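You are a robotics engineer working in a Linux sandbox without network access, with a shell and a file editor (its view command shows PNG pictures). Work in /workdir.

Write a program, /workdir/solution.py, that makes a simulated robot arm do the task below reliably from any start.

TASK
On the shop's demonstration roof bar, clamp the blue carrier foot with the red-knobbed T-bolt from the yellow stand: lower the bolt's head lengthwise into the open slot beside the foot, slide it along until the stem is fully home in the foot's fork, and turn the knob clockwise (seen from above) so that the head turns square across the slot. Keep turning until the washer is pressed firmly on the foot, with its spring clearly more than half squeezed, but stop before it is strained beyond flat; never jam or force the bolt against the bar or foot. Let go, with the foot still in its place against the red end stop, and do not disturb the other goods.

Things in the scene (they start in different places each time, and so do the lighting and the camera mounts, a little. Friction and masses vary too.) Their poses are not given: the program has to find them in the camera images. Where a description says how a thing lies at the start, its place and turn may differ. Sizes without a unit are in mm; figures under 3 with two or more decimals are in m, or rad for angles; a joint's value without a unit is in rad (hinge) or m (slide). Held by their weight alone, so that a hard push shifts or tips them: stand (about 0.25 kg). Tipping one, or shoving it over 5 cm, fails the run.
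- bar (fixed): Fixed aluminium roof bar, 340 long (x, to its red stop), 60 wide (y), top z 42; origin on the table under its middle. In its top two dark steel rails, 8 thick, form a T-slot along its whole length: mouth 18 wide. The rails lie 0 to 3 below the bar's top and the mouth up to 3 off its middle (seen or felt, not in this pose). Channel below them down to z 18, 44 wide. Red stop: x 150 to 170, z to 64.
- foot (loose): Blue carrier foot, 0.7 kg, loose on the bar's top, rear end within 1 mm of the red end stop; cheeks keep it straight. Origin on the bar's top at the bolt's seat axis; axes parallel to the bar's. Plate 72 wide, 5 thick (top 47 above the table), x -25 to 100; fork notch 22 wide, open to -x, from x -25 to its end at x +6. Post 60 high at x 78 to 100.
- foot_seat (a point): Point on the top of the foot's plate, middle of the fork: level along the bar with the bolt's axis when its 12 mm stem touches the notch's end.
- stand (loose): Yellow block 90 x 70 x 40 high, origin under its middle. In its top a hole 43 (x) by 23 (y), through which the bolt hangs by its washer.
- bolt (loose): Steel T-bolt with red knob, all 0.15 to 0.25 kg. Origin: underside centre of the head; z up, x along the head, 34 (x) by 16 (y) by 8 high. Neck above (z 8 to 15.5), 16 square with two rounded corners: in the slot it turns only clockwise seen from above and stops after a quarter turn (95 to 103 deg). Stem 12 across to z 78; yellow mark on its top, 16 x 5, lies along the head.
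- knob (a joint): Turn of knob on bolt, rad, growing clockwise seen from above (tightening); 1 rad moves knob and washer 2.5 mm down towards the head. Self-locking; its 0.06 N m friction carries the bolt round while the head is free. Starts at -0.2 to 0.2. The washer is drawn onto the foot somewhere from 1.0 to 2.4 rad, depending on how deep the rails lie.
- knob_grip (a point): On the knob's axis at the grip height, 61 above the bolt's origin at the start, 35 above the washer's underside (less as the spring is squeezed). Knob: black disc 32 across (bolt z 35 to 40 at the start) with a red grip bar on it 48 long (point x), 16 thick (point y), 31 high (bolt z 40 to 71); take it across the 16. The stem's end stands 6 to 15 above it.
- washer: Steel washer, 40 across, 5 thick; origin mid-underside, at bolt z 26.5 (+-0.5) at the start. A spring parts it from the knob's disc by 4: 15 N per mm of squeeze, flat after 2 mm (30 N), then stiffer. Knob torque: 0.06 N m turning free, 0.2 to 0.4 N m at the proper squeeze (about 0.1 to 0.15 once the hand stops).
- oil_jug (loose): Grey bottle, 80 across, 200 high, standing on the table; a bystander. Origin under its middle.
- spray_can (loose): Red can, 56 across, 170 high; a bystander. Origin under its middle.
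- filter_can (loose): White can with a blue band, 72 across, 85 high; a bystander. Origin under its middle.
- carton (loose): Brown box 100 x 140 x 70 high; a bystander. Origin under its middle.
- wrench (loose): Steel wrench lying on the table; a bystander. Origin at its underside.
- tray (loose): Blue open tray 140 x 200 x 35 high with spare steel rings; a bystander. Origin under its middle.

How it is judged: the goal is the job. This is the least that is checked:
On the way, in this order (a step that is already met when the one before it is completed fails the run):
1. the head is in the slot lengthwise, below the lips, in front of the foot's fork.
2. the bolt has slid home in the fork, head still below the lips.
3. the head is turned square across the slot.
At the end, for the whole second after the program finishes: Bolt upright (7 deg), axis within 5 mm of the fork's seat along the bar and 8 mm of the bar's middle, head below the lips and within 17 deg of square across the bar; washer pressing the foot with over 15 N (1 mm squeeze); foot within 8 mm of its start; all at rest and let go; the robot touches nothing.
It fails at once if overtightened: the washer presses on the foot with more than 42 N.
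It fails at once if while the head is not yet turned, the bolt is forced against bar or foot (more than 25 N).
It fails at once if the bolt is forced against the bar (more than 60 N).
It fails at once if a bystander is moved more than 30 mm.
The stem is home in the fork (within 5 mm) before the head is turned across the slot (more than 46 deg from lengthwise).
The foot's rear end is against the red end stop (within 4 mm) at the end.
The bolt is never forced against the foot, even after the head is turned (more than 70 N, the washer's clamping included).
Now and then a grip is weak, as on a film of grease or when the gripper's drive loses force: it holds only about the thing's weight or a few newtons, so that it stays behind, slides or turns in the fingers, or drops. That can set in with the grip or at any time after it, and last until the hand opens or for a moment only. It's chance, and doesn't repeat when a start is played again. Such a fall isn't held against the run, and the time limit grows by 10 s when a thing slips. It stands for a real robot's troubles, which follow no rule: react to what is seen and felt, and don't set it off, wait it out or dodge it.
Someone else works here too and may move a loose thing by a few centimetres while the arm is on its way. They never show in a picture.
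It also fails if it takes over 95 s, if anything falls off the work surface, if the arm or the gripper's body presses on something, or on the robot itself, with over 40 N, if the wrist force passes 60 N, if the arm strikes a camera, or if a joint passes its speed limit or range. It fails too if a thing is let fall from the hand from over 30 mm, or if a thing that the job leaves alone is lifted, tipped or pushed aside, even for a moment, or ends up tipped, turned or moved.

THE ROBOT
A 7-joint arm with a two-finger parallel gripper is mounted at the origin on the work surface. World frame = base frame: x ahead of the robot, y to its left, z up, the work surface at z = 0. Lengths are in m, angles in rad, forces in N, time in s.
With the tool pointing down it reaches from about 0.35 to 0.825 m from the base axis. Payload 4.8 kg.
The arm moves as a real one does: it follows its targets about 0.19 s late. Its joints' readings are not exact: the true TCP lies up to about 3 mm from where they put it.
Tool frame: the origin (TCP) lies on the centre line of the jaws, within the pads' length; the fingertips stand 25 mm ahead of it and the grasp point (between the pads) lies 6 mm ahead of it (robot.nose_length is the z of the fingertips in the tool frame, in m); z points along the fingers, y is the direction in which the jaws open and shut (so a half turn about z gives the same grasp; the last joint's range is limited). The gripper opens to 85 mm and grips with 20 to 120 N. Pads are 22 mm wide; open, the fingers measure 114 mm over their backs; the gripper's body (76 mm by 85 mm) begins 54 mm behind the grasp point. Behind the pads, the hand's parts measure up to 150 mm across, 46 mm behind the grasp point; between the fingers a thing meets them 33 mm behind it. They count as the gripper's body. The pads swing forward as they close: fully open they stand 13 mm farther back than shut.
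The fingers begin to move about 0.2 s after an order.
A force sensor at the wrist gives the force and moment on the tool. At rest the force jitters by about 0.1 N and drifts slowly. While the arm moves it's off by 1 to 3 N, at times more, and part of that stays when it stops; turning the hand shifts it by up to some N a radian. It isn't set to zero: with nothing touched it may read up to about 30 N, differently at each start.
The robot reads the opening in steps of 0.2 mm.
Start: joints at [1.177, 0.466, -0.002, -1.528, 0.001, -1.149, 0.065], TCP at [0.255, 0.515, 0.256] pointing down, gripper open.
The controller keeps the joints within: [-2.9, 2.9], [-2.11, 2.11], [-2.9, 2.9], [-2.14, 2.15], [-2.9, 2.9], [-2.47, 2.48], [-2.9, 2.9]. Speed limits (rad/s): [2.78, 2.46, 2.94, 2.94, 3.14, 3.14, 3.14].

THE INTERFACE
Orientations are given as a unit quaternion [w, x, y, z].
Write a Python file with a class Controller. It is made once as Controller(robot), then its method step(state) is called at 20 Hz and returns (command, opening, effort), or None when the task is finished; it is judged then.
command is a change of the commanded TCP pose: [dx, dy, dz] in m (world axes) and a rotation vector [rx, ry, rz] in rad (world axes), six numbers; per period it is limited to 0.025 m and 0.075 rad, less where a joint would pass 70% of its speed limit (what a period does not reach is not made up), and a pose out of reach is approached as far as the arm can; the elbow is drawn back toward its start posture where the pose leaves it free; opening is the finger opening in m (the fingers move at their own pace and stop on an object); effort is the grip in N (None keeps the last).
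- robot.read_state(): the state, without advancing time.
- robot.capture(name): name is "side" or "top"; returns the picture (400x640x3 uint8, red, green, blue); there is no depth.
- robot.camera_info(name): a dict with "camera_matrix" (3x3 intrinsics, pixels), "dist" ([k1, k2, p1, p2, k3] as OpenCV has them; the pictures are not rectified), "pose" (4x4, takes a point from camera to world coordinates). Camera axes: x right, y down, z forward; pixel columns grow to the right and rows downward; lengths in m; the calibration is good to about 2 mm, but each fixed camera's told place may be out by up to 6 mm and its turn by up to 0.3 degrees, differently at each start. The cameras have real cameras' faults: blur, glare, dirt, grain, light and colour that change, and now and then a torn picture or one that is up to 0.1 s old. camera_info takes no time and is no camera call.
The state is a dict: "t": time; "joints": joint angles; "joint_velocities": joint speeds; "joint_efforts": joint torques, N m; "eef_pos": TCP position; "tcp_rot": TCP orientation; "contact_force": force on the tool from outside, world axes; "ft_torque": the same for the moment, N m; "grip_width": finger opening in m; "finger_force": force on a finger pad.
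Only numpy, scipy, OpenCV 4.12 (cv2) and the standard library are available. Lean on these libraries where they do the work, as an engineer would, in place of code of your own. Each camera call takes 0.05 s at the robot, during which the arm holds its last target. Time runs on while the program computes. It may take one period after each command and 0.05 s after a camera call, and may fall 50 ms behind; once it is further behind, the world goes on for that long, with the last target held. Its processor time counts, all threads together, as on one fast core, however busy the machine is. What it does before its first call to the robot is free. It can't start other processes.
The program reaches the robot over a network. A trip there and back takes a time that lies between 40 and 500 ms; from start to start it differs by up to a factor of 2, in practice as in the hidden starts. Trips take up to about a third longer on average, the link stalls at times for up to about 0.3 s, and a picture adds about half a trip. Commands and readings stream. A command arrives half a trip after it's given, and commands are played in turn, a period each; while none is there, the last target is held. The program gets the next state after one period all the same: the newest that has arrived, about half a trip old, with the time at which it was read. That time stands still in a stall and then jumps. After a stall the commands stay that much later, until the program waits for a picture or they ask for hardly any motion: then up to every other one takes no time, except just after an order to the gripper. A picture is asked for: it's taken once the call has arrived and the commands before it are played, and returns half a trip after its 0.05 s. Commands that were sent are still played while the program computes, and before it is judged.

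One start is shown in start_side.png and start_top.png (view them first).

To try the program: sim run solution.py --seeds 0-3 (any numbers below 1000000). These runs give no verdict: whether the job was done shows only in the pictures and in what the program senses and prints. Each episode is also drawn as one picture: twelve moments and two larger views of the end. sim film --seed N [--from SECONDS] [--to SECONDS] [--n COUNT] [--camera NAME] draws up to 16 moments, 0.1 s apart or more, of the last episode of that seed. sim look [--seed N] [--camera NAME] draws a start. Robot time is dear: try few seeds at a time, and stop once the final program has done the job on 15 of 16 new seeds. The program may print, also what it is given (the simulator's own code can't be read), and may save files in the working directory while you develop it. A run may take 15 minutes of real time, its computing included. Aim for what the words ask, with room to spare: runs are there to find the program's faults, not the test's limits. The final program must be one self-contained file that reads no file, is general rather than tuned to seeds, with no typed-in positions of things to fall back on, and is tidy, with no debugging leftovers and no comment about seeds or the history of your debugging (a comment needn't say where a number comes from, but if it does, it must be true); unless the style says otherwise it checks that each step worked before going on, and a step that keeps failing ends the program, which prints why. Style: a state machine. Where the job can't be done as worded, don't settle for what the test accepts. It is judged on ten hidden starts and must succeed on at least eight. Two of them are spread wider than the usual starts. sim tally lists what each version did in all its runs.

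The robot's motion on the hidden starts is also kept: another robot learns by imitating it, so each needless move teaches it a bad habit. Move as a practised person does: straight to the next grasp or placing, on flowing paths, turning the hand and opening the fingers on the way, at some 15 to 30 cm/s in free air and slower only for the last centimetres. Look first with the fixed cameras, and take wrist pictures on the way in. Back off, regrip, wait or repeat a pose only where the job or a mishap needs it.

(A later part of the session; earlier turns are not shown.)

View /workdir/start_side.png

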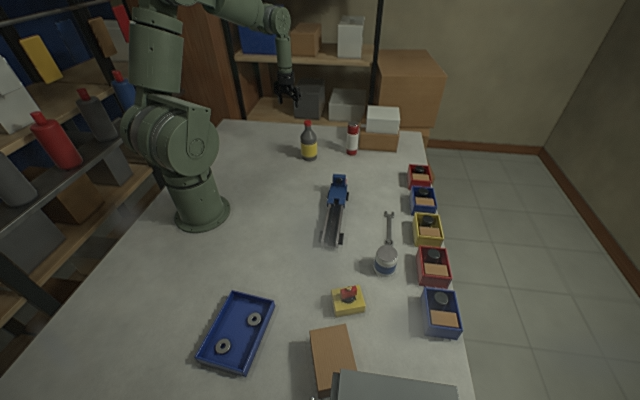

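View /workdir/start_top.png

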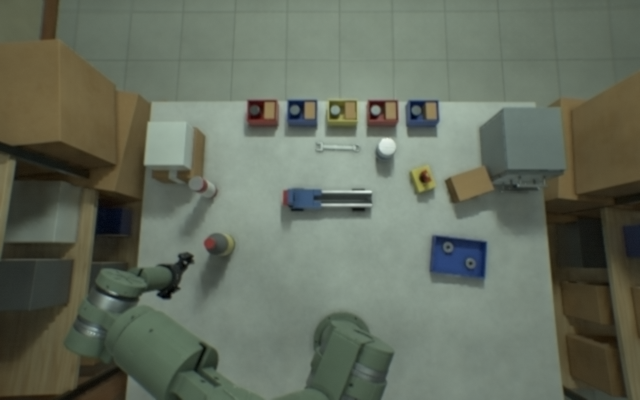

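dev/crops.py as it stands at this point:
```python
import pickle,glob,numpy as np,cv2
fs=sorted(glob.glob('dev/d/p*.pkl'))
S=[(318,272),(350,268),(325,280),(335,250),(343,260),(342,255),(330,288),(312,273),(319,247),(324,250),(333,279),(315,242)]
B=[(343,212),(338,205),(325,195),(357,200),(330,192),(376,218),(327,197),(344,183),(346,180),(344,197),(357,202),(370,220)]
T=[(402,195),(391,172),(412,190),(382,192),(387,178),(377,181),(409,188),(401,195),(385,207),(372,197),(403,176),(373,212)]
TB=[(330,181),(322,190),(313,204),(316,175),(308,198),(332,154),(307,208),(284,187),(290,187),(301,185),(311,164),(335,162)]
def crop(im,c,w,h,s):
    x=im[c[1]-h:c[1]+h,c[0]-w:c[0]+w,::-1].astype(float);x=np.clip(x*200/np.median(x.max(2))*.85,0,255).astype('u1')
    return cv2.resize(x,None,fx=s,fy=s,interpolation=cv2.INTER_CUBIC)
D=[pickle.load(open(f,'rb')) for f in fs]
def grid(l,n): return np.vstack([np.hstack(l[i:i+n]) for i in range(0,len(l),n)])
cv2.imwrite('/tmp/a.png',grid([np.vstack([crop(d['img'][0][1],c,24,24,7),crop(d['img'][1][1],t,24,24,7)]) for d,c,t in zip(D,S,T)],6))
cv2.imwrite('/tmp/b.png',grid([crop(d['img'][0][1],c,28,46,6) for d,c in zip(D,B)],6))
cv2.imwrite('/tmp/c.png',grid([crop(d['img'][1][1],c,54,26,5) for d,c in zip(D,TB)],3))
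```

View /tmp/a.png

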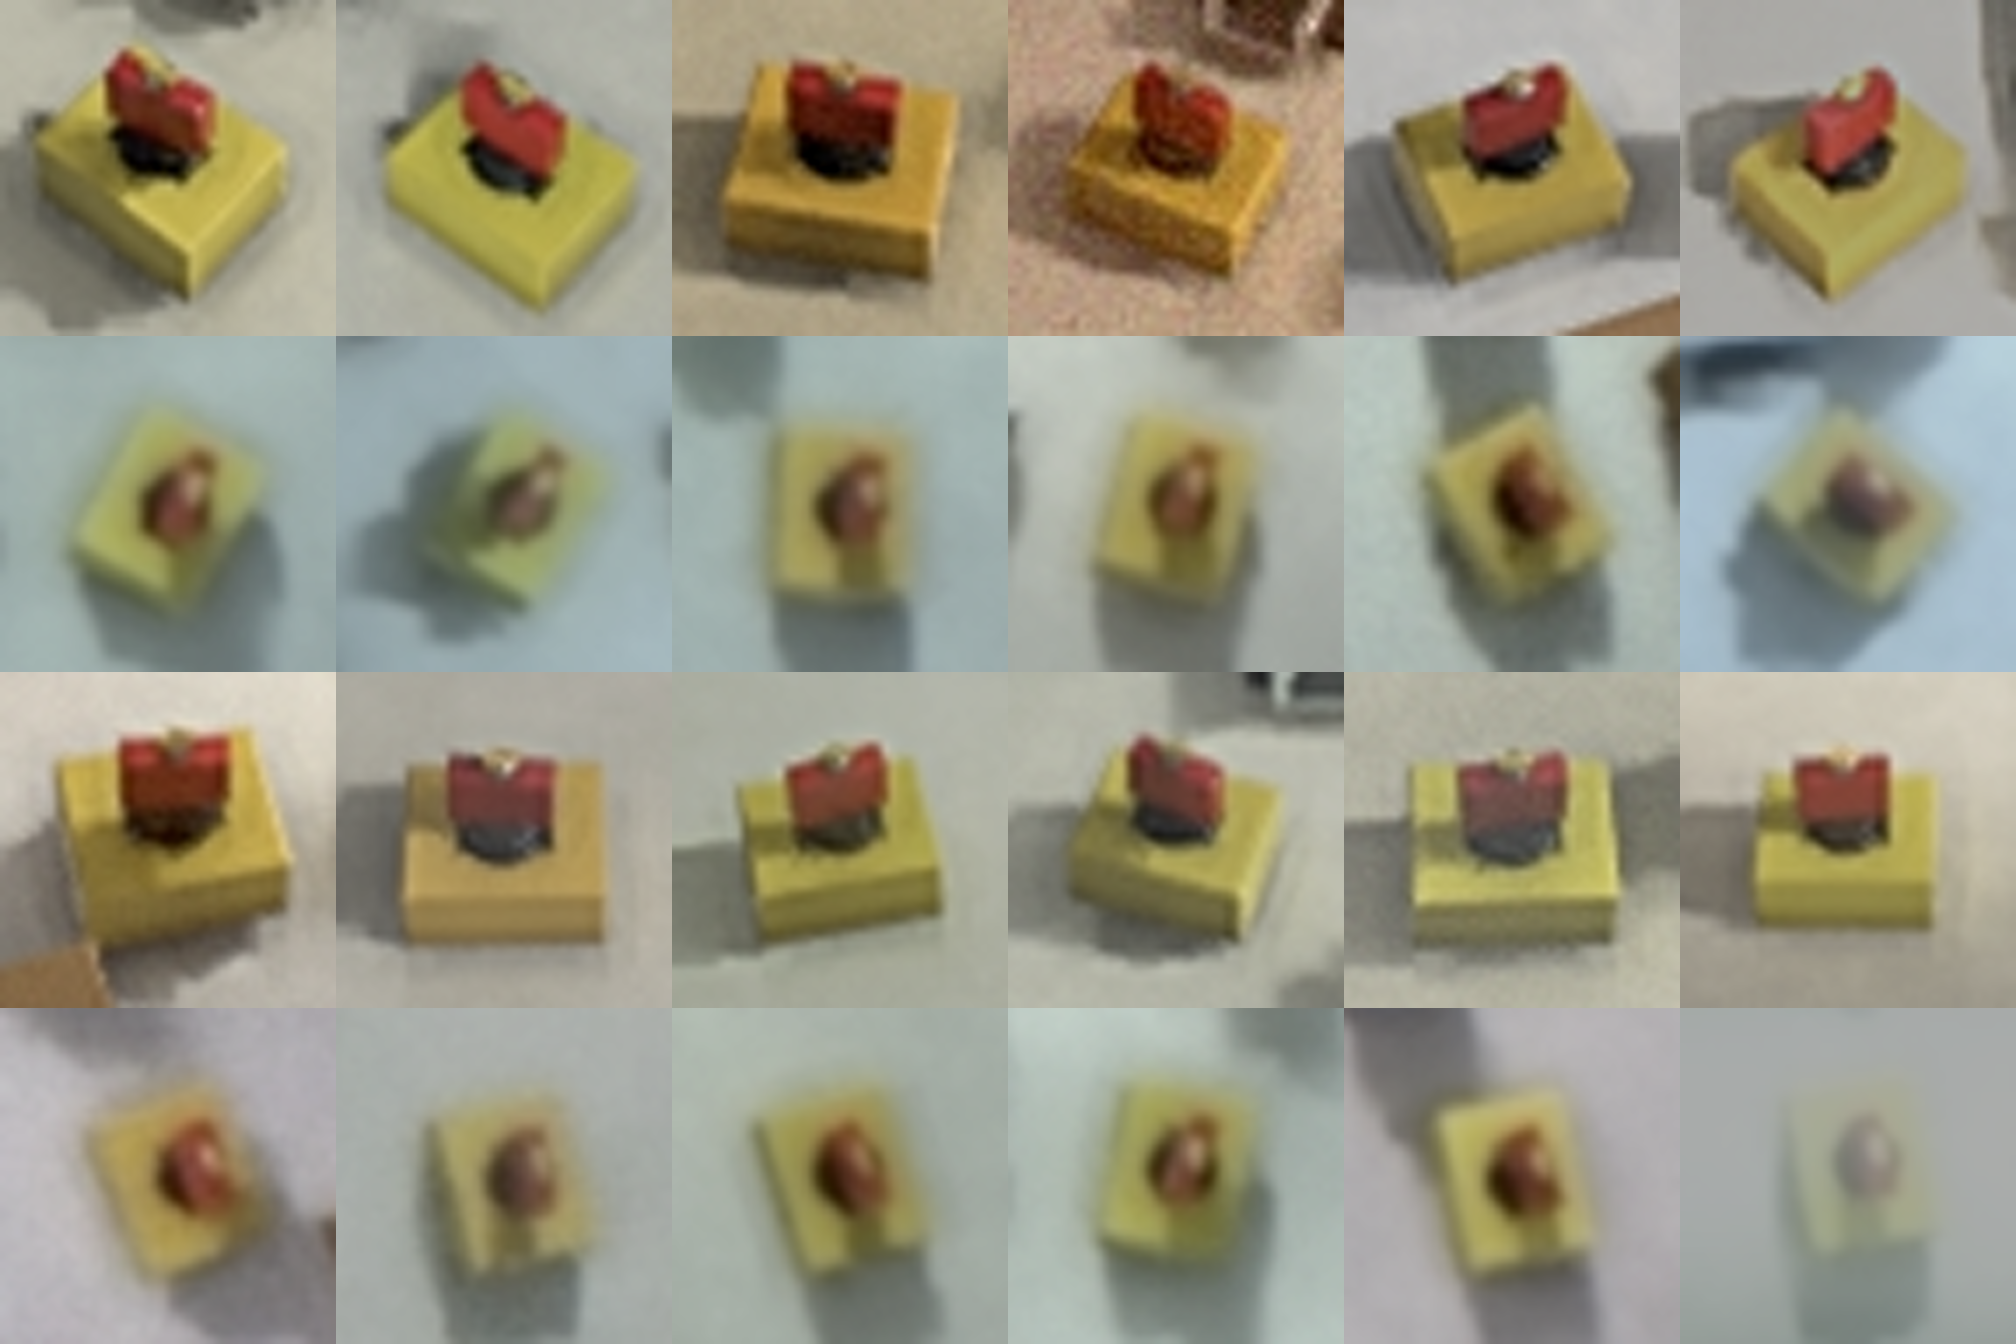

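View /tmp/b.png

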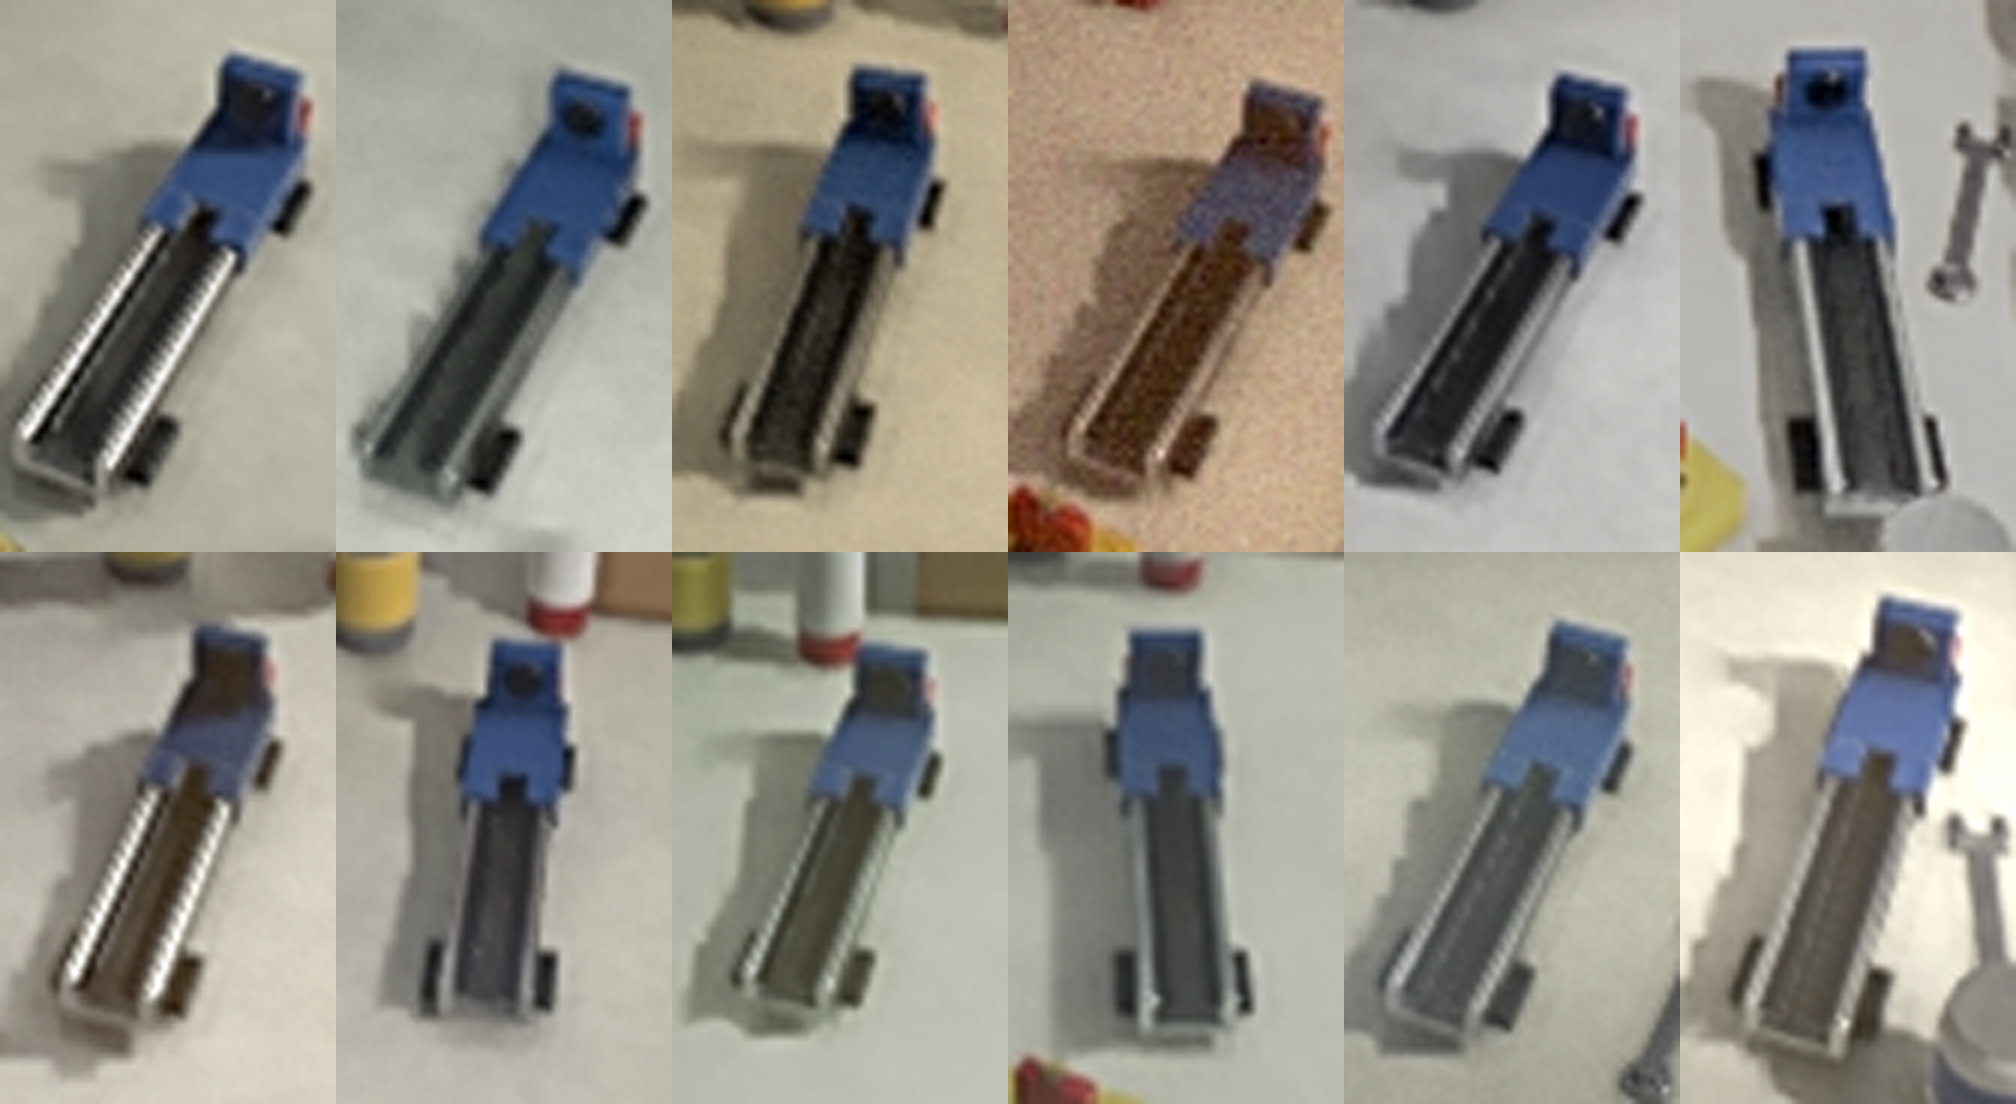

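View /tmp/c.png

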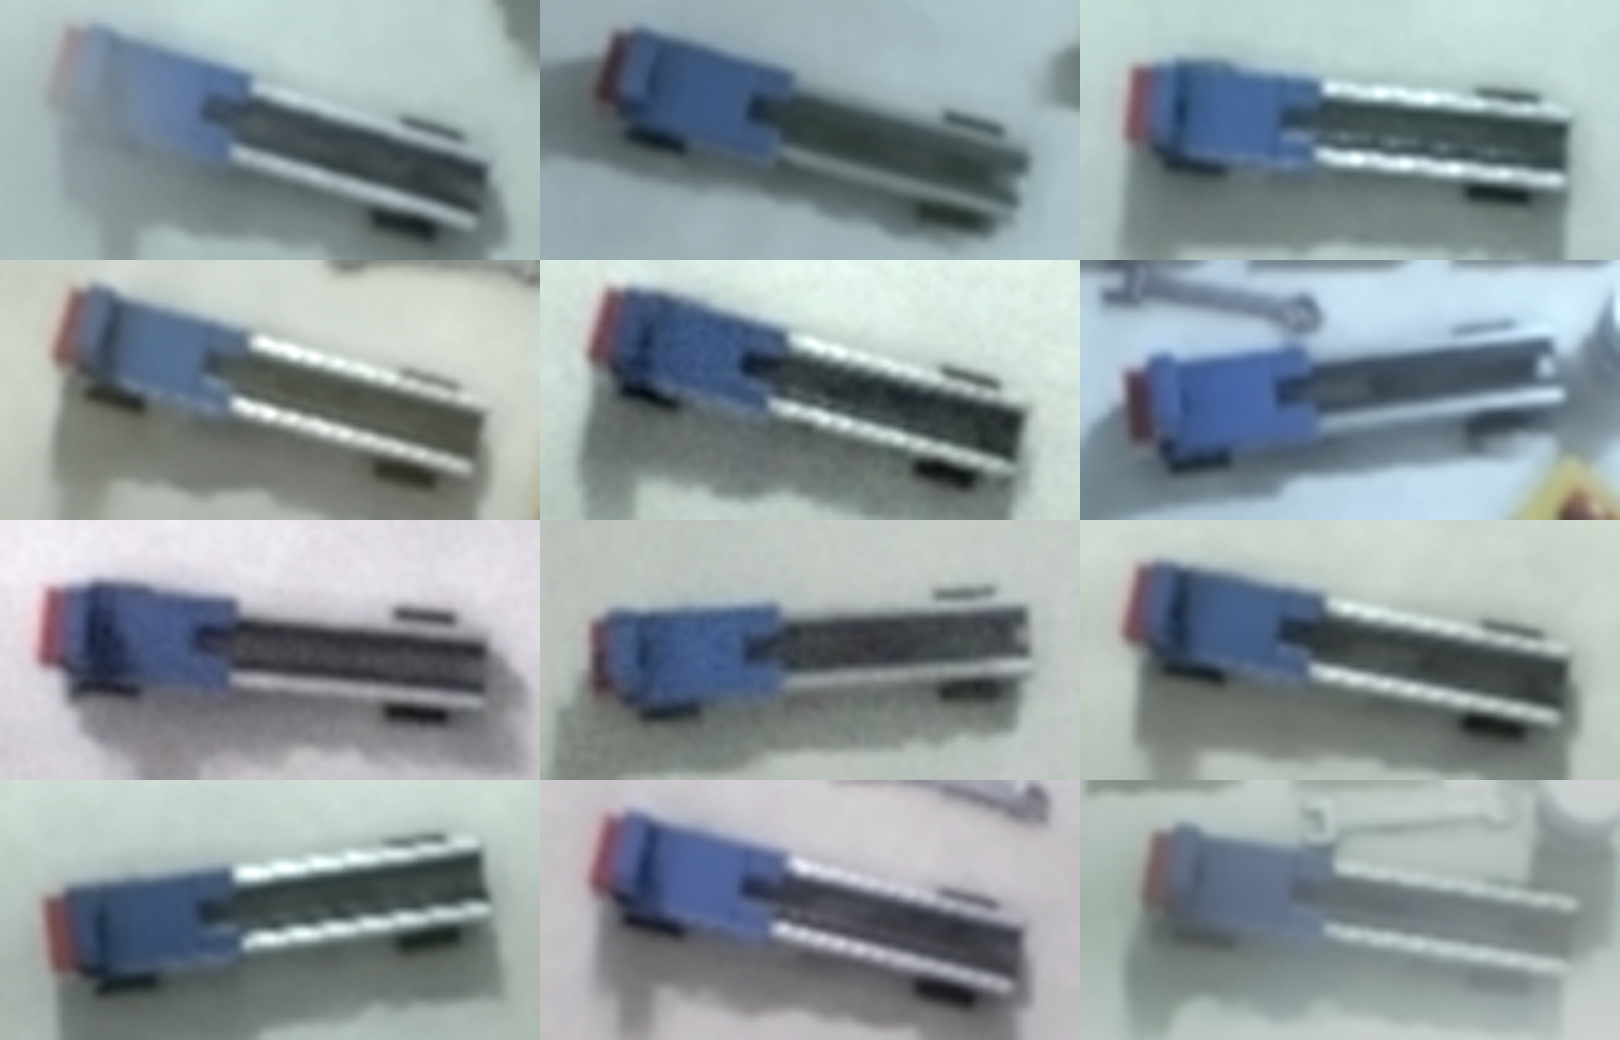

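```bash
cd /workdir; cat > dev/vis.py <<'E'
import cv2
import numpy as np
from scipy.spatial.transform import Rotation

cv2.setNumThreads(1)
MM = 1e-3


def frame(xyz=(0, 0, 0), yaw=0.0, rot=None):
    """Homogeneous transform from a position and a yaw or a rotation matrix."""
    c, s = np.cos(yaw), np.sin(yaw)
    t = np.eye(4)
    t[:3, :3] = [[c, -s, 0], [s, c, 0], [0, 0, 1]] if rot is None else rot
    t[:3, 3] = xyz
    return t


def apply(t, points):
    return np.asarray(points) @ t[:3, :3].T + t[:3, 3]


def wrap(angle, period=2 * np.pi):
    return (angle + period / 2) % period - period / 2


class Camera:
    def __init__(self, info, blur):
        self.k = np.array(info["camera_matrix"], float)
        self.dist = np.array(info["dist"], float)
        self.pose = np.array(info["pose"], float)
        self.blur = blur

    def project(self, points):
        p = (points - self.pose[:3, 3]) @ self.pose[:3, :3]
        xy = p[..., :2] / p[..., 2:]
        r2 = (xy ** 2).sum(-1, keepdims=True)
        k1, k2, _, _, k3 = self.dist
        return xy * (1 + r2 * (k1 + r2 * (k2 + r2 * k3))) * self.k[[0, 1], [0, 1]] + self.k[:2, 2]


class Solid:
    """Convex prism between two matching outlines (mm), painted in one material."""

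    def __init__(self, material, low, high):
        n = len(low)
        self.material = material
        self.points = np.vstack([low, high]) * MM
        self.faces = [np.arange(n), np.arange(n, 2 * n)]
        self.faces += [np.array([i, (i + 1) % n, n + (i + 1) % n, n + i]) for i in range(n)]
        self.centres = np.array([self.points[f].mean(0) for f in self.faces])
        corner = np.array([self.points[f[:3]] for f in self.faces])
        normals = np.cross(corner[:, 1] - corner[:, 0], corner[:, 2] - corner[:, 1])
        outward = np.sign((normals * (self.centres - self.points.mean(0))).sum(1))
        self.normals = normals * outward[:, None]


def prism(material, outline, z0, z1):
    return Solid(material, [(x, y, z0) for x, y in outline], [(x, y, z1) for x, y in outline])


def box(material, x0, x1, y0, y1, z0, z1):
    return prism(material, [(x0, y0), (x1, y0), (x1, y1), (x0, y1)], z0, z1)


def disc(material, radius, z0, z1, n=10):
    a = np.arange(n) * 2 * np.pi / n
    return prism(material, radius * 1.02 * np.c_[np.cos(a), np.sin(a)], z0, z1)


STAND = [box("yellow", -45, 45, -35, 35, 0, 40), box("hole", -21.5, 21.5, -11.5, 11.5, 39.9, 40)]
SHANK = [box("steel", -17, 17, -8, 8, 0, 8), box("steel", -8, 8, -8, 8, 8, 15.5), disc("steel", 6, 15.5, 26.5, 6)]
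KNOB = [disc("washer", 20, 26.5, 31.5), disc("black", 16, 35, 40), box("red", -24, 24, -8, 8, 40, 71),
        disc("tip", 6, 71, 78, 6)]
SEAT = 50
BAR = [box("black", 98, 142, -42, 42, 0, 8), box("black", -142, -98, -42, 42, 0, 8),
       box("alu", -170, 170, -30, 30, 8, 42), box("rail", -170, 150, -22, 22, 41.9, 42),
       box("red", 150, 170, -30, 30, 42, 64),
       box("blue", 25, 150, -36, 36, 42, 47), box("rail", 25, 56, -11, 11, 46.9, 47),
       box("post", 128, 150, -30, 30, 47, 107)]


class Fit:
    """Fits a model's pose to a picture by drawing it and comparing; the faces' colours are free."""
    FINE = 5

    def __init__(self, camera, image, model, guess, steps, spread=None, margin=7, rounds=10):
        self.camera, self.model = camera, model
        self.x = np.array(guess, float)
        uv = np.vstack([camera.project(apply(t, s.points)) for t, s in model(self.x)])
        self.low = np.clip(np.floor(uv.min(0)).astype(int) - margin, 0, np.array(image.shape[1::-1]) - 8)
        high = np.maximum(np.ceil(uv.max(0)).astype(int) + margin + 1, self.low + 8)
        self.image = image[self.low[1]:high[1], self.low[0]:high[0]].astype(np.float32)
        self.solve(np.array(steps, float), spread, rounds)

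    def draw(self, x, canvas, paint):
        eye, label = self.camera.pose[:3, 3], 1
        for t, solid in self.model(x):
            uv = self.camera.project(apply(t, solid.points)) - self.low
            uv = np.round(((uv + 0.5) * self.FINE - 0.5) * 16).astype(np.int32)
            facing = (((eye - t[:3, 3]) @ t[:3, :3] - solid.centres) * solid.normals).sum(1) > 0
            for i in np.flatnonzero(facing):
                cv2.fillConvexPoly(canvas, uv[solid.faces[i]], paint(label + i), cv2.LINE_8, 4)
            label += len(solid.faces)
        return canvas

    def soften(self, picture):
        return cv2.GaussianBlur(picture, (0, 0), self.camera.blur)

    def render(self, x):
        h, w = self.image.shape[:2]
        canvas = self.draw(x, np.zeros((h * self.FINE, w * self.FINE, 4), np.uint8), self.palette.__getitem__)
        rgba = self.soften(cv2.resize(canvas, (w, h), interpolation=cv2.INTER_AREA).astype(np.float32))
        return rgba[..., :3] + (1 - rgba[..., 3:] / 255) * self.background

    def recolour(self):
        h, w = self.image.shape[:2]
        names = [None] + [s.material for _, s in self.model(self.x) for _ in s.faces]
        labels = self.draw(self.x, np.zeros((h * self.FINE, w * self.FINE), np.uint8), int)
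        cell = (np.arange(h * self.FINE) // self.FINE * w)[:, None] + np.arange(w * self.FINE) // self.FINE
        cover = np.bincount((cell * len(names) + labels).ravel(), minlength=h * w * len(names))
        cover = cover.reshape(h, w, -1)
        seen = np.r_[0, 1 + np.flatnonzero(cover[..., 1:].any((0, 1)))]
        cover = self.soften(cover[..., seen].astype(np.float32) / self.FINE ** 2).reshape(h, w, -1)
        bare = cover[..., :1]
        outside = cv2.erode((bare > 0.9).astype(np.float32), np.ones((3, 3)))[..., None]
        known = np.dstack([self.image * outside, outside])
        known = cv2.GaussianBlur(known, (0, 0), 1.5) + 1e-3 * cv2.GaussianBlur(known, (0, 0), 5) + 1e-6 * known.mean((0, 1))
        self.background = known[..., :3] / (known[..., 3:] + 1e-12)
        self.near = cv2.dilate((bare < 0.9).astype(np.uint8), np.ones((3, 3))) > 0
        materials = sorted({names[i] for i in seen[1:]})
        member = np.array([[names[i] == m for m in materials] for i in seen[1:]], np.float32)
        a = cover[self.near][:, 1:]
        a = np.hstack([a, a @ member])
        ridge = np.r_[np.full(len(member), 0.5), np.full(len(materials), 1e-3)]
        c = np.linalg.solve(a.T @ a + np.diag(ridge), a.T @ (self.image - bare * self.background)[self.near])
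        colours = np.zeros((len(names), 4))
        colours[seen[1:], :3] = c[:len(member)] + member @ c[len(member):]
        colours[:, 3] = 255
        self.palette = np.clip(colours, 0, 255).tolist()
        area = cover[..., 1:].sum((0, 1))[:, None] * member
        self.colour = {m: area[:, j] @ colours[seen[1:], :3] / area[:, j].sum() for j, m in enumerate(materials)}

    def solve(self, steps, spread, rounds):
        start = self.x.copy()
        prior = np.zeros(len(steps)) if spread is None else (steps / spread) ** 2
        for _ in range(rounds):
            self.recolour()
            drawn = self.render(self.x)
            error = (self.image - drawn)[self.near]
            size = np.linalg.norm(error, axis=1)
            scale = 1.5 * np.median(size) + 1
            weight = np.repeat(1 / (1 + (size / (2 * scale)) ** 2), 3) / scale ** 2
            slope = np.stack([(self.render(self.x + d) - self.render(self.x - d))[self.near].ravel() / 2
                              for d in np.diag(steps)], 1)
            normal = slope.T @ (slope * weight[:, None]) + np.diag(prior + 1e-3)
            move = np.linalg.solve(normal, slope.T @ (weight * error.ravel()) - prior * (self.x - start) / steps)
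            self.x += np.clip(1.3 * move, -3, 3) * steps
            if np.abs(move).max() < 0.04:
                break
        self.sigma = np.sqrt(np.diag(np.linalg.inv(normal))) * steps
        self.misfit = np.sqrt((error ** 2).mean() / ((self.image[self.near] - self.image[self.near].mean(0)) ** 2).mean())


def placed(t, solids):
    return [(t, s) for s in solids]


def bar_model(x):
    return placed(frame((x[0], x[1], 0), x[2]), BAR)


def stand_model(x):
    """Stand at x[:3] (place, yaw) with the knob at x[3:6] relative to it."""
    stand = frame((x[0], x[1], 0), x[2])
    return placed(stand, STAND) + placed(stand @ frame((x[3], x[4], 13.5 * MM), x[5]), KNOB)


class Plan:
    """Colour maps of a picture, sampled at world points."""

    def __init__(self, camera, image):
        self.camera = camera
        self.log = np.log(cv2.GaussianBlur(image.astype(np.float32), (0, 0), 1.0) + 8)
        self.grid = np.stack(np.meshgrid(np.arange(0.1, 0.85, 0.008), np.arange(-0.75, 0.75, 0.008), [0.0]), -1)[:, :, 0]
        self.grid = self.grid[np.abs(np.linalg.norm(self.grid, axis=-1) - 0.58) < 0.26]
        r, g, b = np.moveaxis(self.log - np.median(self.sample(self.log, self.grid), 0), -1, 0)
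        self.maps = {"red": r - np.maximum(g, b), "yellow": np.minimum(r, g) - b - np.maximum(r - g, 0),
                     "blue": b - r, "dark": -(r + g + b) / 3}

    def sample(self, picture, points):
        uv = np.rint(self.camera.project(points)).astype(int)
        return picture[uv[..., 1].clip(0, picture.shape[0] - 1), uv[..., 0].clip(0, picture.shape[1] - 1)]

    def mean(self, colour, poses, points):
        """Mean of a colour over object points (mm) for each pose (x, y, yaw)."""
        p = np.array(points) * MM
        c, s = np.cos(poses[:, 2:]), np.sin(poses[:, 2:])
        world = np.stack([poses[:, :1] + c * p[:, 0] - s * p[:, 1], poses[:, 1:2] + s * p[:, 0] + c * p[:, 1],
                          np.broadcast_to(p[:, 2], (len(poses), len(p)))], -1)
        return self.sample(self.maps[colour], world).clip(-0.6, 0.6).mean(1)


def patch(xs, ys, z):
    return [(x, y, z) for x in xs for y in ys]


def ring(radius, z):
    return [(radius * np.cos(a), radius * np.sin(a), z) for a in np.arange(8) * np.pi / 4]


def best_pose(score, poses):
    values = score(poses)
    return poses[values.argmax()], values.max()


def around(pose, reach, step, turns):
    shift = np.arange(-reach, reach + step / 2, step)
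    return pose + np.stack(np.meshgrid(shift, shift, turns), -1).reshape(-1, 3)


def spot_stand(plans):
    """Rough pose of the stand in the first plan: a yellow block with red above its middle."""
    poses = plans[0].grid
    total = 0
    for p in plans:
        yellow = p.mean("yellow", poses, ring(30, 40)) - p.mean("yellow", poses, ring(90, 20))
        red = p.mean("red", poses, patch((-6, 6), (-6, 6), 75))
        total = total + np.sqrt(yellow.clip(0) * (red + 0.05).clip(0))
    p = plans[0]
    inner = patch((-40, -28, 28, 40), (-30, -15, 0, 15, 30), 40) + patch((-40, -20, 0, 20, 40), (-30, 30), 5)
    outer = patch((-53, 53), (-28, 0, 28), 40) + patch((-38, -13, 13, 38), (-43, 43), 40)
    outer += [(x, y, 0) for x, y, _ in outer]
    return best_pose(lambda q: p.mean("yellow", q, inner) - p.mean("yellow", q, outer)
                     + 0.3 * p.mean("red", q, patch((-18, 0, 18), (0,), 70)),
                     around(poses[total.argmax()], 0.015, 0.003, np.radians(np.arange(-90, 90, 10))))[0]


def spot_bar(plans):
    """Rough pose of the bar in each plan: a blue plate that a narrow dark strip runs out of."""
    def score(p, q):
        plate = p.mean("blue", q, patch((-25, 0, 25), (-26, 0, 26), 47)) - p.mean("blue", q, patch((-25, 0, 25), (-52, 52), 47) + patch((-78,), (-20, 0, 20), 42))
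        strip = [-80, -110, -140, -170, -200, -230]
        rails = p.mean("dark", q, patch(strip, (-14, 0, 14), 42)) - p.mean("dark", q, patch(strip, (-28, 28), 42))
        fork = p.mean("blue", q, patch((-52, -42), (-24, 24), 47))
        return np.sqrt((plate + 0.3 * fork).clip(0) * rails.clip(0))

    grid = plans[0].grid
    blue = sum(p.mean("blue", grid, ring(20, 47)) - p.mean("blue", grid, ring(75, 47)) for p in plans)
    found = []
    for _ in range(5):
        centre = grid[blue.argmax()]
        blue[np.linalg.norm(grid - centre, axis=1) < 0.06] = -9
        found.append(best_pose(lambda q: sum(score(p, q) for p in plans), around(centre, 0.008, 0.008, np.radians(np.arange(0, 360, 4)))))
    rough = max(found, key=lambda f: f[1])[0]
    poses = [best_pose(lambda q: score(p, q), around(rough, 0.02, 0.004, np.radians(np.arange(-6, 7, 1.5))))[0] for p in plans]
    return [q - 85 * MM * np.array([np.cos(q[2]), np.sin(q[2]), 0]) for q in poses]
E
cat > dev/t1.py <<'E'
import sys,pickle,glob,time;sys.path.insert(0,'dev')
from vis import *
np.set_printoptions(precision=1,suppress=True,linewidth=170)
def show(f,s=6,size=None):
    a=np.hstack([f.image,f.render(f.x),128+2*(f.image-f.render(f.x))*f.near[...,None]])[...,::-1]
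    g=170/np.median(f.image.max(2));a[:,:2*f.image.shape[1]]*=g
    return cv2.resize(a.clip(0,255).astype('u1'),None,fx=s,fy=s,interpolation=cv2.INTER_CUBIC)
def grid(l,n):
    h=max(x.shape[0] for x in l);w=max(x.shape[1] for x in l)
    l=[np.pad(x,((0,h-x.shape[0]),(0,w-x.shape[1]),(0,0))) for x in l];l+=[l[0]*0]*(-len(l)%n)
    return np.vstack([np.hstack(l[i:i+n]) for i in range(0,len(l),n)])
if __name__=='__main__':
  A=[];B=[];C=[]
  U=np.array([1e3,1e3,57.3]*2)
  for fn in sorted(glob.glob('dev/d/p*.pkl')):
    d=pickle.load(open(fn,'rb'))
    cams=[Camera(d['info']['side'],.55),Camera(d['info']['top'],1.1)]
    for k in(0,2):
      ims=[d['img'][k][1],d['img'][k+1][1]]
      t0=time.process_time()
      pl=[Plan(c,i) for c,i in zip(cams,ims)]
      s=spot_stand(pl);b=spot_bar(pl);t1=time.process_time()
      fs=Fit(cams[0],ims[0],stand_model,np.r_[s,0,0,0],[.001,.001,.03,.001,.001,.06]);t2=time.process_time()
      fb=[Fit(c,i,bar_model,q,[.001,.001,.008]) for c,i,q in zip(cams,ims,b)];t3=time.process_time()
      print(s*U[:3],fs.x*U,'%.2f'%fs.misfit,'|',b[0]*U[:3],fb[0].x*U[:3],fb[1].x*U[:3],'%.2f %.2f'%(fb[0].misfit,fb[1].misfit),'t %.2f %.2f %.2f'%(t1-t0,t2-t1,t3-t2))
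    A.append(show(fs,4));B.append(show(fb[0],3));C.append(show(fb[1],2))
  cv2.imwrite('/tmp/a.png',grid(A,3));cv2.imwrite('/tmp/b.png',grid(B,3));cv2.imwrite('/tmp/c.png',grid(C,3))
E
export OMP_NUM_THREADS=1; python3 dev/t1.py
```

View /tmp/a.png

View /tmp/b.png

```text
[ 530. -261.   10.] [ 535.  -257.8  -10.1   -6.6   -3.9   11.3] 0.56 | [587.9  28.5  73.5] [586.3  21.1  73.6] [590.5  25.6  73.1] 0.41 0.21 t 0.21 0.14 0.26
[ 530. -261.   10.] [ 534.9 -257.7   -7.6   -6.4   -3.9   13.2] 0.56 | [587.9  28.5  73.5] [586.2  21.2  73.6] [590.4  25.6  73.2] 0.41 0.21 t 0.23 0.13 0.27
[ 623. -229.    0.] [ 621.8 -232.5   -3.4    1.8    5.7    2.4] 0.49 | [557.5  58.6  69. ] [561.9  56.4  73.2] [554.1  68.2  73.8] 0.35 0.30 t 0.25 0.14 0.32
[ 623. -229.    0.] [ 621.9 -232.5   -9.     1.4    8.4  -24.2] 0.41 | [557.5  58.6  69. ] [561.9  56.5  73.3] [554.1  68.4  73.8] 0.35 0.30 t 0.22 0.14 0.29
[ 543. -276.   10.] [ 540.  -273.1    5.6    1.7    2.9   -1.3] 0.51 | [484.6 101.3  85. ] [485.3 106.   85.1] [482.9 117.6  85.8] 0.40 0.24 t 0.25 0.15 0.18
[ 543. -282.    0.] [ 540.2 -274.5    1.6    3.3   -2.3   -7. ] 0.49 | [484.6 109.3  85. ] [485.5 108.6  85.1] [482.8 117.6  85.8] 0.40 0.24 t 0.26 0.11 0.22
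[ 556. -169.    0.] [ 549.8 -170.    -5.7    6.6    6.8  -15.6] 0.52 | [623.4  99.5  76. ] [624.1  98.6  75.9] [620.8 100.2  75.9] 0.42 0.25 t 0.21 0.14 0.33
[ 557. -167.  -20.] [ 553.7 -162.4  -14.2    4.     0.3   -9.7] 0.42 | [623.4  99.5  76. ] [624.2  98.7  75.9] [620.8 100.1  75.9] 0.41 0.25 t 0.21 0.13 0.28
[ 615. -212.   10.] [ 613.3 -203.4   24.4   -4.8   -2.3   -9.2] 0.50 | [533.3 108.1  74.5] [530.3 106.4  76.2] [532.9 113.3  76.4] 0.42 0.23 t 0.22 0.13 0.27
[ 615. -212.   10.] [ 613.5 -203.6   24.    -4.8   -2.    -8.8] 0.49 | [533.3 108.1  74.5] [530.3 106.5  76.2] [532.9 113.2  76.4] 0.42 0.23 t 0.25 0.15 0.26
[ 578. -175.   30.] [ 576.8 -161.8   48.1   -4.6   -1.3  -18.2] 0.45 | [691.1  25.7  97.5] [688.7  22.5  97.1] [688.2  23.5  97. ] 0.39 0.33 t 0.24 0.14 0.23
[ 578. -175.   30.] [ 577.  -161.7   48.2   -5.7   -2.4  -31.9] 0.46 | [691.1  25.7  97.5] [688.8  22.6  97.1] [688.2  23.5  97. ] 0.39 0.33 t 0.23 0.15 0.29
[ 575. -289.   20.] [ 572.  -286.9   22.1   -0.3    0.2   -6.5] 0.36 | [496.6 121.3  85. ] [496.8 121.2  85.3] [489.1 114.8  85.6] 0.37 0.24 t 0.24 0.14 0.15
[ 575. -289.   20.] [ 571.9 -286.5   21.7   -0.3   -0.2   -6.2] 0.35 | [496.6 121.3  85. ] [496.7 121.2  85.4] [489.2 114.8  85.6] 0.37 0.24 t 0.24 0.17 0.20
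[ 527. -261.   10.] [ 524.6 -251.6   11.3   -1.    -1.9   -5.9] 0.36 | [572.4 205.1  93. ] [568.9 208.5  92.7] [581.1 209.6  92.8] 0.42 0.25 t 0.26 0.12 0.17
[ 527. -261.   10.] [ 524.6 -251.7   11.3   -1.1   -1.8   -5.9] 0.35 | [572.4 205.1  93. ] [568.9 208.7  92.7] [581.2 209.5  92.8] 0.42 0.25 t 0.23 0.14 0.20
[ 493. -160.   20.] [ 489.4 -159.9   17.7   -0.1   -0.7    7. ] 0.31 | [559.4 205.9  81.5] [559.8 202.3  80.8] [562.9 206.4  81.1] 0.43 0.21 t 0.24 0.15 0.27
[ 493. -160.   20.] [ 489.4 -160.    17.6    0.2   -0.6    8. ] 0.31 | [559.4 205.9  81.5] [559.8 202.5  80.8] [562.9 206.3  81.1] 0.42 0.21 t 0.24 0.14 0.25
[ 532. -151.    0.] [ 532.6 -151.1   -8.5    2.5    1.2  -12.7] 0.37 | [574.8 126.3 100. ] [570.7 124.9 100.1] [572.2 133.1 100.2] 0.38 0.21 t 0.25 0.07 0.16
[ 532. -151.    0.] [ 532.4 -151.3   -8.1    2.8    1.4  -13. ] 0.38 | [574.8 126.3 100. ] [570.6 125.6 100.1] [572.3 133.3 100.3] 0.37 0.23 t 0.18 0.12 0.23
[ 594. -254.   10.] [ 594.  -257.5   13.3   -2.4    0.4    6.7] 0.40 | [635.1 106.7  78.5] [636.1 106.8  77.8] [636.5 101.   78.2] 0.42 0.25 t 0.20 0.08 0.24
[ 594. -254.   10.] [ 593.9 -257.3   13.3   -2.5    0.     6. ] 0.39 | [635.1 110.7  78.5] [636.6 109.5  77.9] [636.5 100.9  78.2] 0.42 0.25 t 0.22 0.11 0.26
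[ 476. -125.   10.] [ 477.7 -125.7    9.5   -1.5    0.4    4.4] 0.32 | [677.2  26.3  80. ] [674.4  21.3  80.2] [665.9  19.2  80.9] 0.36 0.28 t 0.21 0.07 0.17
[ 477. -126.   10.] [ 477.7 -125.6    9.4   -1.4    0.3    4.4] 0.32 | [677.2  26.3  80. ] [674.5  21.6  80.2] [666.   19.2  81. ] 0.34 0.38 t 0.14 0.07 0.17
```

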